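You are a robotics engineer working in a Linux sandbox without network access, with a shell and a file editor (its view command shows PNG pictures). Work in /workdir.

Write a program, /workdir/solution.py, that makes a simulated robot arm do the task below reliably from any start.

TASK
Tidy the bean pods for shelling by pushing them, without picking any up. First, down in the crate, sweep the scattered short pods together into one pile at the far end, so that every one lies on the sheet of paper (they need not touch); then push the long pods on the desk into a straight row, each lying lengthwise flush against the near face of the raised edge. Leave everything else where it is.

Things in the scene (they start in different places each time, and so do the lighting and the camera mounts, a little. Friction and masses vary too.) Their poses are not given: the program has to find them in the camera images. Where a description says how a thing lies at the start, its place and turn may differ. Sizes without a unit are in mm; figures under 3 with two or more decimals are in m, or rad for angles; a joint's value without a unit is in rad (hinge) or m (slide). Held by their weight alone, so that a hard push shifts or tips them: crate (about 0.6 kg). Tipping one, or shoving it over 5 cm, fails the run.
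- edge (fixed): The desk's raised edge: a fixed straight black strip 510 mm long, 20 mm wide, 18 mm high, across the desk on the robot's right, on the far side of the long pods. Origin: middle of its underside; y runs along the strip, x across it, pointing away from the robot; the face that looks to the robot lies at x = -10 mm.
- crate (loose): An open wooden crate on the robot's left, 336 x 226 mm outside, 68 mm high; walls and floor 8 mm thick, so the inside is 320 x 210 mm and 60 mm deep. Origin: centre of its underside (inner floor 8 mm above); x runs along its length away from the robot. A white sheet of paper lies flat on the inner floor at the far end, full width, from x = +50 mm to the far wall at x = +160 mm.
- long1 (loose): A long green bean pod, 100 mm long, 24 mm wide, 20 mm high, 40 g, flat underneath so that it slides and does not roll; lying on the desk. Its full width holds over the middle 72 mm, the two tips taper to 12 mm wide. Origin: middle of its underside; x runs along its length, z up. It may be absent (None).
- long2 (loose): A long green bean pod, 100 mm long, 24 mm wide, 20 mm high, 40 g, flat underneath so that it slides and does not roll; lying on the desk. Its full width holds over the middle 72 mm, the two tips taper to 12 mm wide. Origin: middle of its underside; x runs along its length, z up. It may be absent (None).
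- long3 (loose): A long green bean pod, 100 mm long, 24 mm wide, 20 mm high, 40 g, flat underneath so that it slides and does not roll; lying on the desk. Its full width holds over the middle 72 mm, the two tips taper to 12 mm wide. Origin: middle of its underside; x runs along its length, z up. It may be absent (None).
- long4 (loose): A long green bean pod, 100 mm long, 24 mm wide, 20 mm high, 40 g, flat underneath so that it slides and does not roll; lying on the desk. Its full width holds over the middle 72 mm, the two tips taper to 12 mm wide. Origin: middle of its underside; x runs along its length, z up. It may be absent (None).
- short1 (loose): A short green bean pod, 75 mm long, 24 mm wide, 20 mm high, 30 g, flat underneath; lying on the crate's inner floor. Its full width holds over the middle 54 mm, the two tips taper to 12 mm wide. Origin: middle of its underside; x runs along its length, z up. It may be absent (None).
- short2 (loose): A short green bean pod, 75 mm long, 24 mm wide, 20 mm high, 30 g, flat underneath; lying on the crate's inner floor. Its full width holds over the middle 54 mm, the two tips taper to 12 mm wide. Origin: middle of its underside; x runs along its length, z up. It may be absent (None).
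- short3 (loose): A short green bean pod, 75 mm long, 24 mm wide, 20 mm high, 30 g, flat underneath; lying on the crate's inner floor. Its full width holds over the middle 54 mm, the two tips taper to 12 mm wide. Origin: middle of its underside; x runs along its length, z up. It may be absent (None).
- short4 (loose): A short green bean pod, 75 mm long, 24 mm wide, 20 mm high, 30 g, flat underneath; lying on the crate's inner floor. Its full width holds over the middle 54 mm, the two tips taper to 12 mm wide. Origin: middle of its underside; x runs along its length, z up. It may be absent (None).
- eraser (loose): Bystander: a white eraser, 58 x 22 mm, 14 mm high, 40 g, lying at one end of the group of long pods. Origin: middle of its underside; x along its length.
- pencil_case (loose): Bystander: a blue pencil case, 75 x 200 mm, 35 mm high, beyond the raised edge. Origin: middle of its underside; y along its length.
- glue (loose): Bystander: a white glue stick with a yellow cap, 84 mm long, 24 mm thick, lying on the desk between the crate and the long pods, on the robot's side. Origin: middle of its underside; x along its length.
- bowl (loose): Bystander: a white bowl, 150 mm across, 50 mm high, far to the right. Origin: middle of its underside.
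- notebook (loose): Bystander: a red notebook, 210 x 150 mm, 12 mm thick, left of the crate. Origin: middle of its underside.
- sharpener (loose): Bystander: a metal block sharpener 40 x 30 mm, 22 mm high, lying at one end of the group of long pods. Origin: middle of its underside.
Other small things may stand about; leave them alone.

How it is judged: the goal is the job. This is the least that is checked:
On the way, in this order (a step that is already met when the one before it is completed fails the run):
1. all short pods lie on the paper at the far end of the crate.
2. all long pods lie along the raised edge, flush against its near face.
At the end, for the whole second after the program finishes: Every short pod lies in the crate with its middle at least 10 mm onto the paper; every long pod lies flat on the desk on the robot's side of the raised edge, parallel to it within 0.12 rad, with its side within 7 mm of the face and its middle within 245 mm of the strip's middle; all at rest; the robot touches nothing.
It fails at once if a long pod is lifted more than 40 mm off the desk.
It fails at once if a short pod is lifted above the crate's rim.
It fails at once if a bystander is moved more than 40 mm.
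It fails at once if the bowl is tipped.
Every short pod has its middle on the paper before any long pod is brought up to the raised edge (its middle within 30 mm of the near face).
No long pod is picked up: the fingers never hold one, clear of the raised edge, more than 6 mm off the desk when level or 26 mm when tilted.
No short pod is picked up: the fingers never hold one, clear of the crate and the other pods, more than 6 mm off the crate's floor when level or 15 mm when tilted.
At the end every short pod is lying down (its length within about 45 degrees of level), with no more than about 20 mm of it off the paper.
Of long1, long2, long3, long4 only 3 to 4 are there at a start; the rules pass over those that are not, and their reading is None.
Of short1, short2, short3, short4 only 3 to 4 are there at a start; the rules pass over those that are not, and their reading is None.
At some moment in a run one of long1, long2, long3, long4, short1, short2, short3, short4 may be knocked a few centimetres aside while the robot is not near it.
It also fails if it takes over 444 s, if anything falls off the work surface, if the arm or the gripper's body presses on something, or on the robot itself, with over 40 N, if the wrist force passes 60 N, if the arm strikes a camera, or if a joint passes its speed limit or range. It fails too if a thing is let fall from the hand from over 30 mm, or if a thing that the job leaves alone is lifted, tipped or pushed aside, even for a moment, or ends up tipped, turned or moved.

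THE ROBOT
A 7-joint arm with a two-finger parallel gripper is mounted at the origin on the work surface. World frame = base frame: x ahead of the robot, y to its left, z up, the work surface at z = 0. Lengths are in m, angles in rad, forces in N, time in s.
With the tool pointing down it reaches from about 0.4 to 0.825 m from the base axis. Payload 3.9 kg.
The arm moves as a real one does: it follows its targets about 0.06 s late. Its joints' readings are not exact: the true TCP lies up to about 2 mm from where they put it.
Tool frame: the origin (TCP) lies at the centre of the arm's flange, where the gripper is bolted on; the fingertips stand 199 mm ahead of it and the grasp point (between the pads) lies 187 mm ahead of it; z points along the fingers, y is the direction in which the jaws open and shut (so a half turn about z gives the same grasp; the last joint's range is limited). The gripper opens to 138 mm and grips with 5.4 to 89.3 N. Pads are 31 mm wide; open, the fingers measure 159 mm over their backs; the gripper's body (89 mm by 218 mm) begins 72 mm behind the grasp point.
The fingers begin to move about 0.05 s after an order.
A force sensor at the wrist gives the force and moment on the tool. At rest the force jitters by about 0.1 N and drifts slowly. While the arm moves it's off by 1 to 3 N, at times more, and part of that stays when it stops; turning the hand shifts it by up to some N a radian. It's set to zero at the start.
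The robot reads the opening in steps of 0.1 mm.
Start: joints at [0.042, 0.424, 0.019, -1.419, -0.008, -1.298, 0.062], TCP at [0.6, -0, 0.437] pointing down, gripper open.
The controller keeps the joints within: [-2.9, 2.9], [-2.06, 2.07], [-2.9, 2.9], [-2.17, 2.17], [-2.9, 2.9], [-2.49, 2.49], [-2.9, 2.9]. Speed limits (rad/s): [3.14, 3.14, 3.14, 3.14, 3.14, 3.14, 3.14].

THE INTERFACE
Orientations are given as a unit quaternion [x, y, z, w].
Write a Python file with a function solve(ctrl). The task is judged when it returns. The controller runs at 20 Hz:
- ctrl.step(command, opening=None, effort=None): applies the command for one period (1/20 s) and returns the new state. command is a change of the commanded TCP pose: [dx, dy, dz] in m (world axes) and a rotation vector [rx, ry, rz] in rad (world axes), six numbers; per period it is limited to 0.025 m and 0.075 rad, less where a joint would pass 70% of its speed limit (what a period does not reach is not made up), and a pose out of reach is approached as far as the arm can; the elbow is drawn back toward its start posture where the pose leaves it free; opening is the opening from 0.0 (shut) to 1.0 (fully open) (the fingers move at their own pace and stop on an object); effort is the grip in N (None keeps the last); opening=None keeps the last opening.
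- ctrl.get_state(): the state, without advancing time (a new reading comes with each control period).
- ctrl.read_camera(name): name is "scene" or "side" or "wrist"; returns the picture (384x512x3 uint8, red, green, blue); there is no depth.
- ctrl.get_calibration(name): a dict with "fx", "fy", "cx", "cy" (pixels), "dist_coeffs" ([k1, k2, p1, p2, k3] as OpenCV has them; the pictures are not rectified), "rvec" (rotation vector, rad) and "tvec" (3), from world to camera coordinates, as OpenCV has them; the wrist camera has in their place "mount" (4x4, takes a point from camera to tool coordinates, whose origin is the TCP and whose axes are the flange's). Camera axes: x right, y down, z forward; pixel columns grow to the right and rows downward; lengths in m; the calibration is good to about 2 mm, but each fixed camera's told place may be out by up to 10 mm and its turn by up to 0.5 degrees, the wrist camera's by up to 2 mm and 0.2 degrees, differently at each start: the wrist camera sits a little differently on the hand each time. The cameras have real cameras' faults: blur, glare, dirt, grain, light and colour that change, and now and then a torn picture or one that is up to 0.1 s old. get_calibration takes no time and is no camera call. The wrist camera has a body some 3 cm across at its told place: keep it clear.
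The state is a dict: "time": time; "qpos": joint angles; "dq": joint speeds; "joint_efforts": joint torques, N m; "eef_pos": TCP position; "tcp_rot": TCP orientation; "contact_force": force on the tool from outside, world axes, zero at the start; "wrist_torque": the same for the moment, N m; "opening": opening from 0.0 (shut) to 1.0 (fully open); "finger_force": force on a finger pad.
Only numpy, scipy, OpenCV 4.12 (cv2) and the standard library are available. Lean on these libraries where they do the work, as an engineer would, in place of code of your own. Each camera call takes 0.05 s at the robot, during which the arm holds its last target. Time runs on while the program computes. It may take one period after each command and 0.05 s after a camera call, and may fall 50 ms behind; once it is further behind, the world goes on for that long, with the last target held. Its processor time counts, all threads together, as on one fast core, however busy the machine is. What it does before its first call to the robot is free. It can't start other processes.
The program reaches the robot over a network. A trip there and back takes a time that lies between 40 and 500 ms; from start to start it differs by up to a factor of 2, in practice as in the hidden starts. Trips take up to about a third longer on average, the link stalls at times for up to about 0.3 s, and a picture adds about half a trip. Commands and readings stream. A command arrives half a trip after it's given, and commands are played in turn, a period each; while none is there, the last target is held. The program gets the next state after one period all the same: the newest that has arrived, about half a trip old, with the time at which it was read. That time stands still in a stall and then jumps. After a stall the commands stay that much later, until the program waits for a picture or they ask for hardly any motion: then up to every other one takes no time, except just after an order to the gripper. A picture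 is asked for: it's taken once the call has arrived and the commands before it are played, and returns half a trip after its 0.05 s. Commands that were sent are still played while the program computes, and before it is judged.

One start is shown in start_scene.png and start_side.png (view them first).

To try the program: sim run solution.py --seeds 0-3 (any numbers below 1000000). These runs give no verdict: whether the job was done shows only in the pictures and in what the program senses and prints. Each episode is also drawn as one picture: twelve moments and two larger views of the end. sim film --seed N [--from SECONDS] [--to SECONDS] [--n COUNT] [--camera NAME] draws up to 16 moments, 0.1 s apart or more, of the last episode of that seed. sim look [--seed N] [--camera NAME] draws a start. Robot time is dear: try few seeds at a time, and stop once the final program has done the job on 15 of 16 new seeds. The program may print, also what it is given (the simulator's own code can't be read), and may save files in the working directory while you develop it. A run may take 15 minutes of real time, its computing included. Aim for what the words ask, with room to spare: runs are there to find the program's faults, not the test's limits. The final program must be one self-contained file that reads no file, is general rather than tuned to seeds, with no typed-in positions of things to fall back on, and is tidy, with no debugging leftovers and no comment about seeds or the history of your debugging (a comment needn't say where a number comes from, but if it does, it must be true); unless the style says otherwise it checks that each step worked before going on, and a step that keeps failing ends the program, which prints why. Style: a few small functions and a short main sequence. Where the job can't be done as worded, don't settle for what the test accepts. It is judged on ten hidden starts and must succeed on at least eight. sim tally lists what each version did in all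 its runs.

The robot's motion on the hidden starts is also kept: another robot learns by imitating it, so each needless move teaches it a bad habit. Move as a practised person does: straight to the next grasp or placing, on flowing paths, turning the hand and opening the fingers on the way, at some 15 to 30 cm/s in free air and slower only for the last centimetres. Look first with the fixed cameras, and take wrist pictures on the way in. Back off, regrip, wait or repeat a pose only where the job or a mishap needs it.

View /workdir/start_scene.png

View /workdir/start_side.png

```bash
cd /workdir; ls -la; sim --help; nproc; python3 -c "import cv2,scipy,numpy;print(cv2.__version__,scipy.__version__,numpy.__version__)"
```

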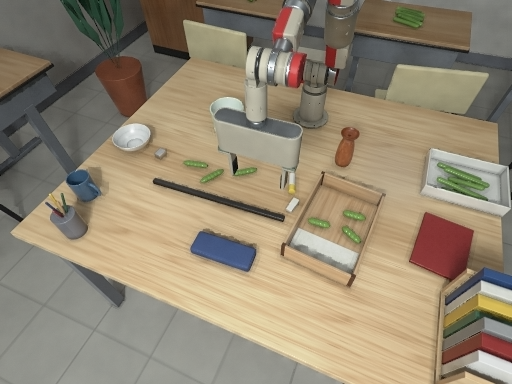

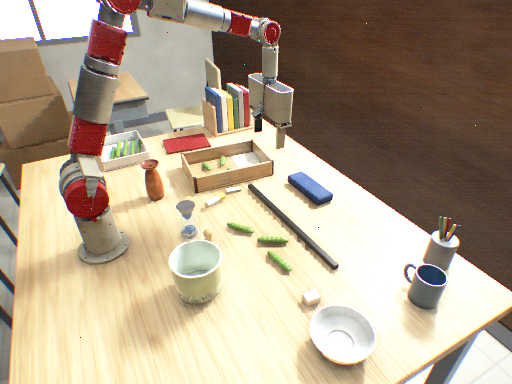

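```text
total 612
drwxr-xr-x  3 agent agent   4096 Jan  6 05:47 .
drwxr-xr-x 23 root  root    4096 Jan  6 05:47 ..
drwxr-xr-x  2 agent agent   4096 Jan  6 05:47 pics
-rw-r--r--  1 agent agent 276498 Jan  1  1970 start_scene.png
-rw-r--r--  1 agent agent 334136 Jan  1  1970 start_side.png
usage: sim [-h] {run,look,film,tally} ...

positional arguments:
  {run,look,film,tally}

options:
  -h, --help            show this help message and exit
4
4.12.0 1.16.1 2.3.5
```

```bash
cd /workdir; for c in run look film tally; do sim $c --help; done; ls pics; for s in 0 1 2 3; do sim look --seed $s; done; sim look --seed 0 --camera wrist
```

```text
usage: sim run [-h] [--seeds SEEDS] [--film] program

positional arguments:
  program

options:
  -h, --help     show this help message and exit
  --seeds SEEDS
  --film
usage: sim look [-h] [--seed SEED] [--camera CAMERA]

options:
  -h, --help       show this help message and exit
  --seed SEED
  --camera CAMERA
usage: sim film [-h] [--seed SEED] [--from START] [--to STOP] [--n N]
                [--camera CAMERA]

options:
  -h, --help       show this help message and exit
  --seed SEED
  --from START
  --to STOP
  --n N
  --camera CAMERA
usage: sim tally [-h] [program]

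positional arguments:
  program

options:
  -h, --help  show this help message and exit
picture: /workdir/pics/look_1.png
picture: /workdir/pics/look_2.png
picture: /workdir/pics/look_3.png
picture: /workdir/pics/look_4.png
picture: /workdir/pics/look_5.png
```

View /workdir/pics/look_1.png

View /workdir/pics/look_2.png

View /workdir/pics/look_5.png

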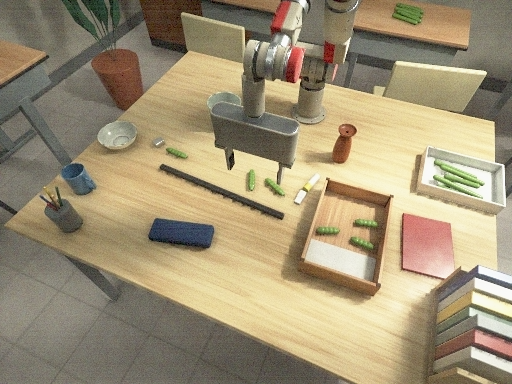

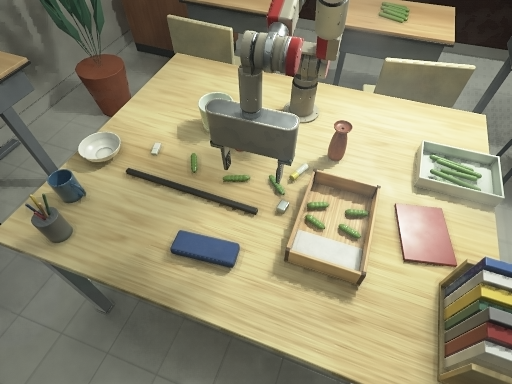

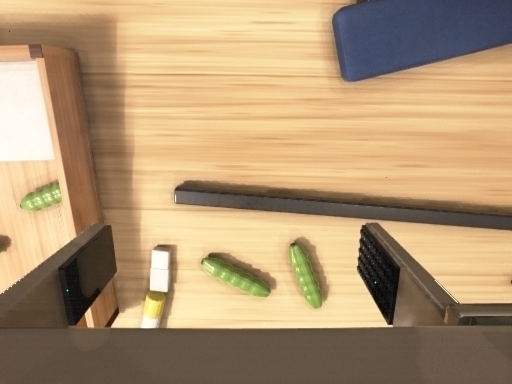

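```bash
mkdir -p /workdir/d; cd /workdir; cat > probe.py <<'E'
import numpy as np, pickle, time, os
from scipy.spatial.transform import Rotation as R
def solve(ctrl):
    D={'cal':{n:ctrl.get_calibration(n) for n in('scene','side','wrist')},'pics':[]}
    def pic(n):
        t=ctrl.get_state()['time'];im=ctrl.read_camera(n);s=ctrl.get_state();D['pics'].append((n,im,s));print(n,t,s['time'])
    s=ctrl.get_state();print(s);print(D['cal'])
    for n in('scene','side','wrist'):pic(n)
    def go(d,n,o):
        for i in range(n):
            w=(1-np.cos(2*np.pi*(i+.5)/n))/n
            s=ctrl.step(list(np.array(d)*w)+[0,0,0],opening=o)
            print(round(s['time'],3),np.round(s['eef_pos'],4),np.round(s['contact_force'],1),round(s['opening'],3))
        for i in range(4):ctrl.step([0]*6)
    go([-.05,.22,0],25,0.)
    for n in('wrist','scene','side'):pic(n)
    go([-.03,-.42,0],40,0.)
    for n in('wrist','scene','side'):pic(n)
    k=len(os.listdir('d'))
    pickle.dump(D,open('d/p%d.pkl'%int(abs(D['cal']['scene']['tvec'][0])*1e6),'wb'))
E
sim run probe.py --seeds 0 ; ls d
```

```text
seed 0: ran (8.5 s)
  peaks (forces smoothed over 0.04 s; joint_speed as a share of its limit): {'wrist_N': 3.06, 'joint_speed': 0.27}
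  printed:
    {'time': 0.0, 'qpos': array([ 0.04115309,  0.43374857,  0.02602076, -1.42012913, -0.00511993,
           -1.29454101,  0.06610094]), 'dq': array([-2.84332220e-03, -6.69245928e-03, -2.38981715e-03,  1.03258779e-02,
           -1.07929319e-03,  1.20963811e-02,  8.90824131e-05]), 'joint_efforts': array([-5.76138770e-03, -2.82554398e+01, -1.65139897e+00,  1.97928269e+01,
           -9.82739162e-01, -2.43516509e-02,  1.56481189e-02]), 'eef_pos': array([0.60254062, 0.00330498, 0.43093697]), 'tcp_rot': array([ 9.99989885e-01,  5.69145170e-05, -3.53399422e-03, -2.78172546e-03]), 'contact_force': array([0., 0., 0.]), 'wrist_torque': array([-0.00264676, -0.00171202, -0.00398115]), 'finger_force': 0.0, 'opening': 1.0002762029364733}
    {'scene': {'fx': 317.84000000000003, 'fy': 317.84000000000003, 'cx': 258.06, 'cy': 197.66, 'dist_coeffs': array([0.0292, 0.    , 0.    , 0.    , 0.    ]), 'rvec': array([ 1.48383179,  2.23546345, -0.73489536]), 'tvec': array([ 0.21320293, -0.36590441,  1.4197858 ])}, 'side': {'fx': 343.48400000000004, 'fy': 343.48400000000004, 'cx': 255.888, 'cy': 192.908, 'dist_coeffs': array([0., 0., 0., 0., 0.]), 'rvec': array([ 2.11122546, -0.52686354,  0.28644455]), 'tvec': array([-0.49427069,  0.15947631,  1.07720976])}, 'wrist': {'fx': 346.20799999999997, 'fy': 350.0586666666667, 'cx': 255.5, 'cy': 191.5, 'dist_coeffs': array([-0.07659,  0.06   ,  0.     ,  0.     ,  0.     ]), 'mount': array([[-1.22422786e-03, -9.61256541e-01, -2.75652614e-01,
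             8.32608622e-02],
           [ 9.99999223e-01, -1.24124571e-03, -1.12719247e-04,
             1.16887659e-02],
           [-2.33800511e-04, -2.75652538e-01,  9.61257314e-01,
             2.00017438e-02],
           [ 0.00000000e+00,  0.00000000e+00,  0.00000000e+00,
             1.00000000e+00]])}}
    scene 0.0 0.2833
    side 0.2833 0.6667
    wrist 0.6667 1.0667
    1.117 [0.6028 0.0033 0.4312] [ 0.1 -0.1 -0.5] 1.0
    1.175 [0.6028 0.0033 0.4311] [ 0.3 -0.2 -0.6] 1.0
    1.225 [0.6028 0.0033 0.4312] [ 0.2 -0.1 -0.5] 1.0
    1.275 [0.6028 0.0033 0.4312] [ 0.3 -0.2 -0.5] 1.0
    1.317 [0.6028 0.0033 0.4311] [ 0.1 -0.1 -0.6] 1.0
    1.367 [0.6028 0.0033 0.4312] [ 0.2  0.  -0.5] 0.992
    1.425 [0.6028 0.0033 0.4312] [ 0.2 -0.1 -0.6] 0.92
    1.467 [0.6028 0.0034 0.4311] [ 0.2 -0.2 -0.6] 0.848
    1.517 [0.6028 0.0036 0.4312] [ 0.7  0.1 -1.1] 0.754
    1.567 [0.6022 0.0047 0.4323] [ 0.4 -1.9 -1.8] 0.656
    1.617 [0.601  0.0084 0.4347] [ 2.  -1.2 -0. ] 0.558
    1.667 [0.5985 0.0145 0.4364] [ 1.1 -1.8  0. ] 0.46
    1.725 [0.595  0.0248 0.4372] [ 0.6 -1.7 -0.7] 0.345
    1.767 [0.5926 0.0346 0.4375] [-0.  -0.9 -1. ] 0.262
    1.817 [0.5895 0.0492 0.4377] [ 0.2 -0.8 -1.1] 0.164
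    1.867 [0.5861 0.0658 0.4378] [ 0.9 -1.2 -0.3] 0.068
    1.925 [0.5818 0.0871 0.4378] [ 1.5 -0.6 -0.4] 0.02
    1.967 [0.5785 0.1035 0.4378] [ 1.3 -1.8 -0.6] 0.009
    2.017 [0.5743 0.1243 0.4376] [-0.2  2.1 -0.3] 0.003
    2.067 [0.5699 0.1447 0.4376] [ 0.3 -0.3 -0.5] 0.003
    2.117 [0.5649 0.1645 0.4375] [-1.6  3.4  0.8] 0.003
    2.175 [0.56   0.1818 0.4372] [-0.9  2.5 -0.9] 0.003
    2.225 [0.5564 0.1929 0.4373] [-0.6 -0.1 -0.1] 0.003
    2.267 [0.5536 0.2016 0.4374] [0.4 1.6 0.2] 0.003
    2.317 [0.5503 0.2103 0.4372] [-1.   2.4 -0.3] 0.003
    wrist 2.525 2.9167
    scene 2.9167 3.3083
    side 3.3083 3.7
    3.75 [0.55   0.22   0.4372] [ 0.2  0.1 -0.6] 0.003
    3.8 [0.55   0.2201 0.4372] [ 0.2  0.1 -0.6] 0.003
    3.858 [0.55   0.2201 0.4372] [ 0.1  0.1 -0.5] 0.003
    3.9 [0.55   0.2201 0.4372] [ 0.2 -0.  -0.6] 0.003
    3.95 [0.55   0.2201 0.4372] [ 0.2  0.1 -0.5] 0.003
    4.008 [0.55   0.22   0.4372] [ 0.2  0.2 -0.5] 0.003
    4.05 [0.5499 0.22   0.4372] [ 0.1  0.2 -0.6] 0.003
    4.1 [0.5499 0.2197 0.4372] [ 0.2  0.1 -0.5] 0.003
    4.15 [0.55   0.2193 0.4373] [ 0.2  0.1 -0.6] 0.003
    4.208 [0.5501 0.2187 0.4373] [ 0.4  0.2 -0.4] 0.003
    4.25 [0.5504 0.2176 0.4373] [-0.4  1.5 -0.1] 0.003
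    4.3 [0.5511 0.2139 0.4367] [ 1.5  1.7 -0.1] 0.003
    4.35 [0.5507 0.2078 0.4359] [ 0.1  0.4 -1.6] 0.003
    4.4 [0.5501 0.2001 0.4357] [-0.2  1.4 -0.8] 0.003
    4.45 [0.5493 0.1909 0.4359] [ 0.6  1.5 -1.3] 0.003
    4.5 [0.5485 0.1802 0.4362] [ 0.3  1.  -1. ] 0.003
    4.55 [0.5476 0.1682 0.4364] [ 1.1  2.  -1.3] 0.003
    4.6 [0.5467 0.1546 0.4366] [ 0.8  1.5 -0.6] 0.003
    4.658 [0.5454 0.1369 0.4367] [ 0.8  0.2 -0.8] 0.003
    4.708 [0.5443 0.1201 0.4369] [-0.1 -0.  -0.1] 0.003
    4.758 [0.5431 0.102  0.437 ] [-0.1 -0.  -0.1] 0.003
    4.808 [0.5417 0.0829 0.4371] [ 0.2 -0.3 -0.8] 0.003
    4.85 [0.5406 0.0663 0.4372] [ 0.4 -0.3 -0.9] 0.003
    4.9 [0.5391 0.0457 0.4373] [ 0.8 -0.4  0.1] 0.003
    4.958 [0.5374 0.0212 0.4374] [0.6 0.1 0.1] 0.003
    5.0 [0.5361 0.0036 0.4375] [ 1.1 -0.7 -0.3] 0.003
    5.058 [ 0.5344 -0.021   0.4375] [ 0.2 -1.  -1.2] 0.003
    5.1 [ 0.533  -0.0384  0.4376] [-0.3  0.3 -1.9] 0.003
    5.158 [ 0.5299 -0.0623  0.4379] [-1.  -1.  -2.3] 0.003
    5.2 [ 0.5273 -0.0792  0.438 ] [ 0.8 -1.5 -0.7] 0.003
    5.25 [ 0.5243 -0.099   0.4376] [ 0.  -1.9  0.1] 0.003
    5.3 [ 0.5217 -0.1182  0.4375] [ 0.5 -2.6 -1.2] 0.003
    5.35 [ 0.5196 -0.1351  0.4378] [-0.2 -1.5  0.5] 0.003
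    5.4 [ 0.5183 -0.1491  0.438 ] [-0.7 -0.6 -1.3] 0.003
    5.45 [ 0.5176 -0.1608  0.4379] [-0.4 -1.5 -0.2] 0.003
    5.5 [ 0.5174 -0.1702  0.4377] [-0.3 -0.5 -0.4] 0.003
    5.558 [ 0.517  -0.1804  0.4377] [ 0.4 -0.3  0.3] 0.003
    5.6 [ 0.5165 -0.187   0.4378] [-0.2 -1.2  0.1] 0.003
    5.65 [ 0.5163 -0.1928  0.4379] [-0.6 -1.1 -0. ] 0.003
    5.708 [ 0.5167 -0.1973  0.4378] [ 0.7 -0.8 -0.2] 0.003
    wrist 5.9083 6.2917
    scene 6.2917 6.6917
    side 6.6917 7.0833
seed 0 drawn, picture: /workdir/pics/film_1_0.png
1 run
p213202.pkl
```

```bash
cd /workdir; cat > v.py <<'E'
import pickle,cv2,numpy as np
D=pickle.load(open('d/p213202.pkl','rb'))
P=D['pics']
for p in P: print(p[0],p[2]['eef_pos'],p[2]['tcp_rot'],p[2]['qpos'])
im=np.vstack([np.hstack([P[i][1] for i in r]) for r in ((2,0,1),(3,4,5),(6,7,8))])
cv2.imwrite('a.png',im[...,::-1])
for n in('scene','side'):
    c=D['cal'][n];R=cv2.Rodrigues(c['rvec'])[0];print(-R.T@c['tvec'])
E
python3 v.py
```

View /workdir/a.png

View /workdir/pics/film_1_0.png

```text
scene [0.6027722  0.00332001 0.43117075] [ 9.99991197e-01  6.01003816e-05 -3.10704344e-03 -2.81921059e-03] [ 0.04115088  0.43382626  0.0260263  -1.41940554 -0.00510425 -1.29432999
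  0.06608646]
side [0.60282157 0.00329368 0.43115282] [ 9.99991288e-01  3.67953972e-05 -3.08404844e-03 -2.81268113e-03] [ 0.0411166   0.43392087  0.02601302 -1.41930768 -0.00511762 -1.29428825
  0.06608923]
wrist [0.60283797 0.00331058 0.43114694] [ 9.99991331e-01  5.01362734e-05 -3.06021647e-03 -2.82305028e-03] [ 0.04112677  0.43394008  0.02603138 -1.41929025 -0.0051078  -1.29423766
  0.06608634]
wrist [0.5502944  0.21937595 0.43732706] [ 9.99999629e-01 -4.45810075e-04  5.00087476e-04  5.41718483e-04] [ 0.38617068  0.40212539  0.0712548  -1.45106283 -0.0304814  -1.28901642
  0.46111626]
scene [0.55023814 0.21952316 0.43722418] [ 9.99999917e-01 -3.37911383e-04  1.73669451e-04  1.48660860e-04] [ 0.38684038  0.40239778  0.07033171 -1.45083547 -0.02908985 -1.28918089
  0.46032783]
side [0.55001413 0.22003785 0.43721672] [ 9.99999994e-01  4.96136499e-05  1.01615243e-04 -6.18732223e-06] [ 0.38784027  0.40240035  0.07013638 -1.45082006 -0.02865509 -1.28917988
  0.46025174]
wrist [ 0.52020279 -0.1995176   0.43709996] [ 9.99999762e-01  5.40120637e-04  8.80017087e-05 -4.20431229e-04] [-0.24004658  0.36033436 -0.09352384 -1.52280318  0.03548463 -1.26018554
 -0.33952929]
scene [ 0.52005481 -0.19997955  0.4371037 ] [ 9.99999990e-01  5.97671949e-05 -5.94730753e-05 -1.09983628e-04] [-0.24099016  0.36033883 -0.09317979 -1.52283044  0.03464059 -1.26021379
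 -0.33893309]
side [ 0.52003487 -0.20003821  0.43710225] [ 9.99999994e-01 -1.62557463e-05 -8.44178874e-05 -6.82330286e-05] [-0.24110717  0.36034165 -0.09313797 -1.5228367   0.03452541 -1.26022257
 -0.33882391]
[1.14058557 0.23514949 0.91591622]
[ 0.05313656 -0.94206492  0.73471577]
```

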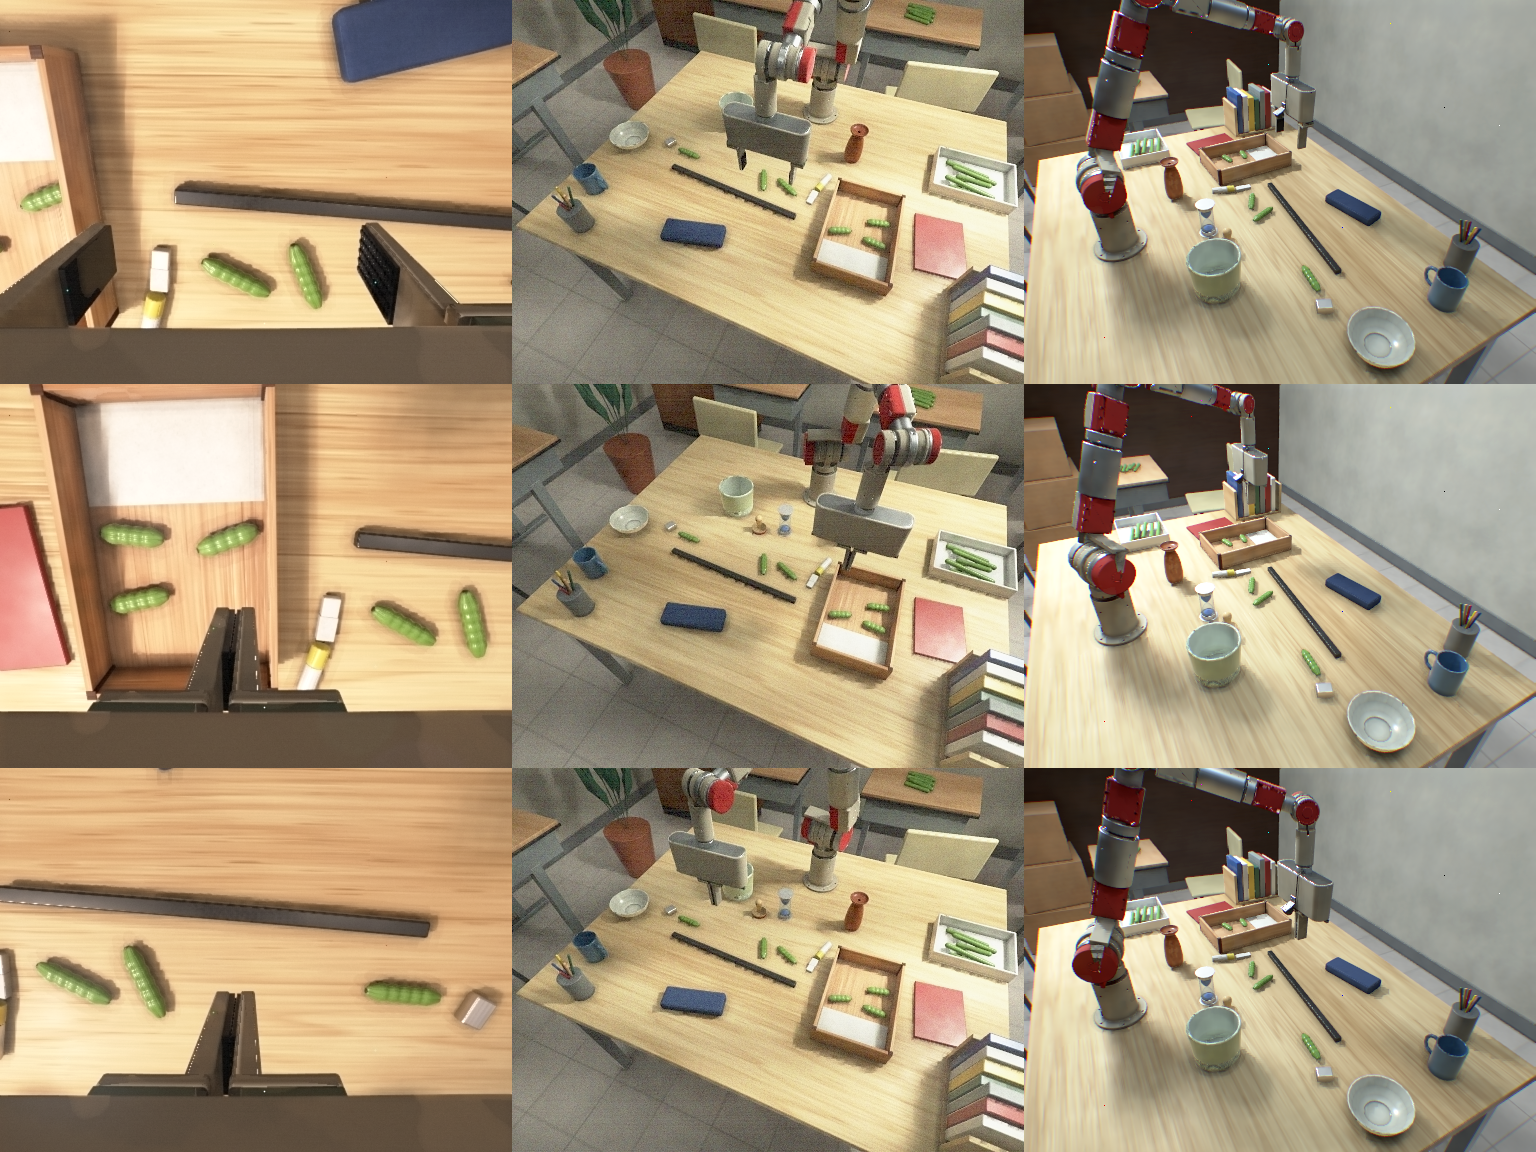

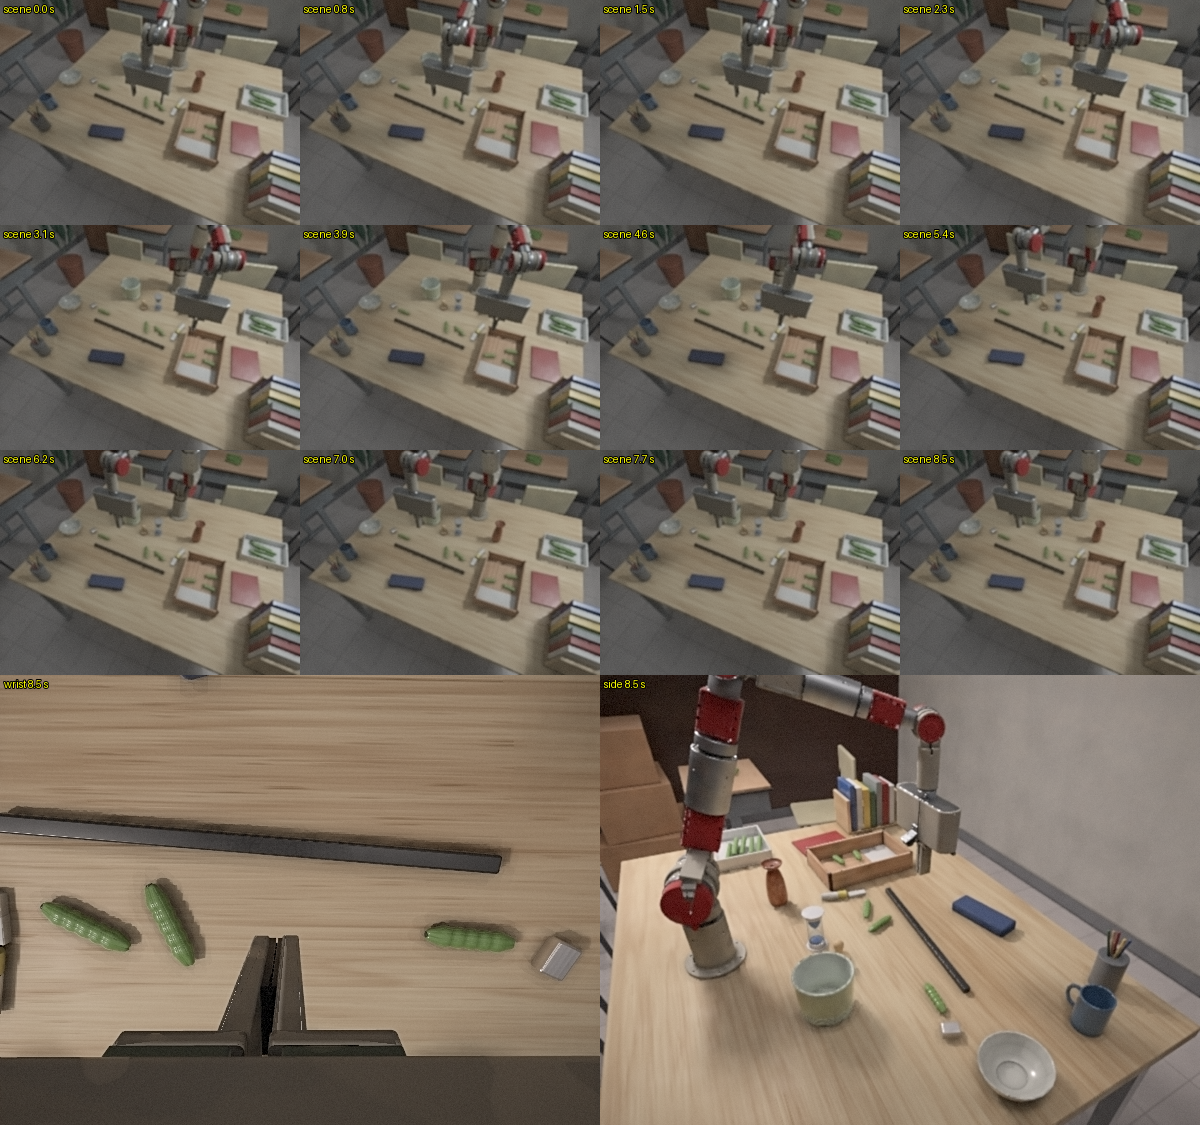

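```bash
cd /workdir; rm d/*; cat > probe.py <<'E'
import numpy as np, pickle, os
def solve(ctrl):
    D={'cal':{n:ctrl.get_calibration(n) for n in('scene','side','wrist')},'pics':[]}
    def pic(n):
        im=ctrl.read_camera(n);s=ctrl.get_state();D['pics'].append((n,im,s))
    s=ctrl.get_state();print(s['eef_pos'],s['tcp_rot'])
    for n in('scene','side','wrist'):pic(n)
    def go(d,n,o):
        for i in range(n):
            w=(1-np.cos(2*np.pi*(i+.5)/n))/n
            s=ctrl.step(list(np.array(d)*w)+[0,0,0],opening=o)
        for i in range(3):ctrl.step([0]*6)
    go([-.05,.28,0],22,0.33)
    for n in('wrist','scene'):pic(n)
    go([-.03,-.48,0],34,0.33)
    for n in('wrist',):pic(n)
    print(ctrl.get_state()['eef_pos'],ctrl.get_state()['time'])
    pickle.dump(D,open('d/p%d.pkl'%int(abs(D['cal']['scene']['tvec'][0])*1e6),'wb'))
E
sim run probe.py --seeds 1-8 | grep -v peaks; ls d; for s in $(seq 10 25); do sim look --seed $s >/dev/null; done; ls pics
```

```text
seed 1: ran (6.44 s)
  printed:
    [0.60254088 0.00330499 0.43093585] [ 9.99989887e-01  5.79294495e-05 -3.53353148e-03 -2.78157963e-03]
    [ 0.52192215 -0.18209737  0.43729206] 5.05
seed 2: ran (6.29 s)
  printed:
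    [0.60254139 0.00330622 0.43093628] [ 9.99989892e-01  5.88984137e-05 -3.53246057e-03 -2.78116050e-03]
    [ 0.52187652 -0.18220219  0.43728771] 4.9083
seed 3: ran (7.37 s)
  printed:
    [0.60254094 0.00330531 0.43093629] [ 9.99989886e-01  5.71163835e-05 -3.53332999e-03 -2.78230256e-03]
    [ 0.52210695 -0.18154089  0.43724666] 5.925
seed 4: ran (6.94 s)
  printed:
    [0.60254132 0.00330543 0.43093656] [ 9.99989888e-01  5.89786032e-05 -3.53294985e-03 -2.78183865e-03]
    [ 0.52202197 -0.18180298  0.43727054] 5.5167
seed 5: ran (6.32 s)
  printed:
    [0.60254006 0.00330542 0.43093623] [ 9.99989883e-01  5.91376951e-05 -3.53452236e-03 -2.78176641e-03]
    [ 0.52183157 -0.18230973  0.4372847 ] 4.9333
seed 6: ran (7.38 s)
  printed:
    [0.60254087 0.00330397 0.43093697] [ 9.99989894e-01  5.73813208e-05 -3.53212228e-03 -2.78082007e-03]
    [ 0.52210786 -0.18154167  0.43724505] 5.9333
seed 7: ran (7.07 s)
  printed:
    [0.60254025 0.00330437 0.43093524] [ 9.99989881e-01  5.72492770e-05 -3.53523186e-03 -2.78156169e-03]
    [ 0.52207639 -0.18162501  0.4372534 ] 5.6417
seed 8: ran (7.09 s)
  printed:
    [0.60254122 0.00330422 0.43093705] [ 9.99989893e-01  5.61152471e-05 -3.53167042e-03 -2.78178347e-03]
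    [ 0.52204962 -0.1817116   0.43726218] 5.6583
seed 1 drawn, picture: /workdir/pics/film_9_1.png
seed 2 drawn, picture: /workdir/pics/film_9_2.png
seed 3 drawn, picture: /workdir/pics/film_9_3.png
seed 4 drawn, picture: /workdir/pics/film_9_4.png
seed 5 drawn, picture: /workdir/pics/film_9_5.png
seed 6 drawn, picture: /workdir/pics/film_9_6.png
seed 7 drawn, picture: /workdir/pics/film_9_7.png
seed 8 drawn, picture: /workdir/pics/film_9_8.png
8 run
p184915.pkl
p187094.pkl
p200423.pkl
p217623.pkl
p223121.pkl
p229859.pkl
p230520.pkl
p243902.pkl
film_1_0.png
film_9_1.png
film_9_2.png
film_9_3.png
film_9_4.png
film_9_5.png
film_9_6.png
film_9_7.png
film_9_8.png
look_1.png
look_10.png
look_11.png
look_12.png
look_13.png
look_14.png
look_15.png
look_16.png
look_17.png
look_18.png
look_19.png
look_2.png
look_20.png
look_21.png
look_3.png
look_4.png
look_5.png
look_6.png
look_7.png
look_8.png
look_9.png
```

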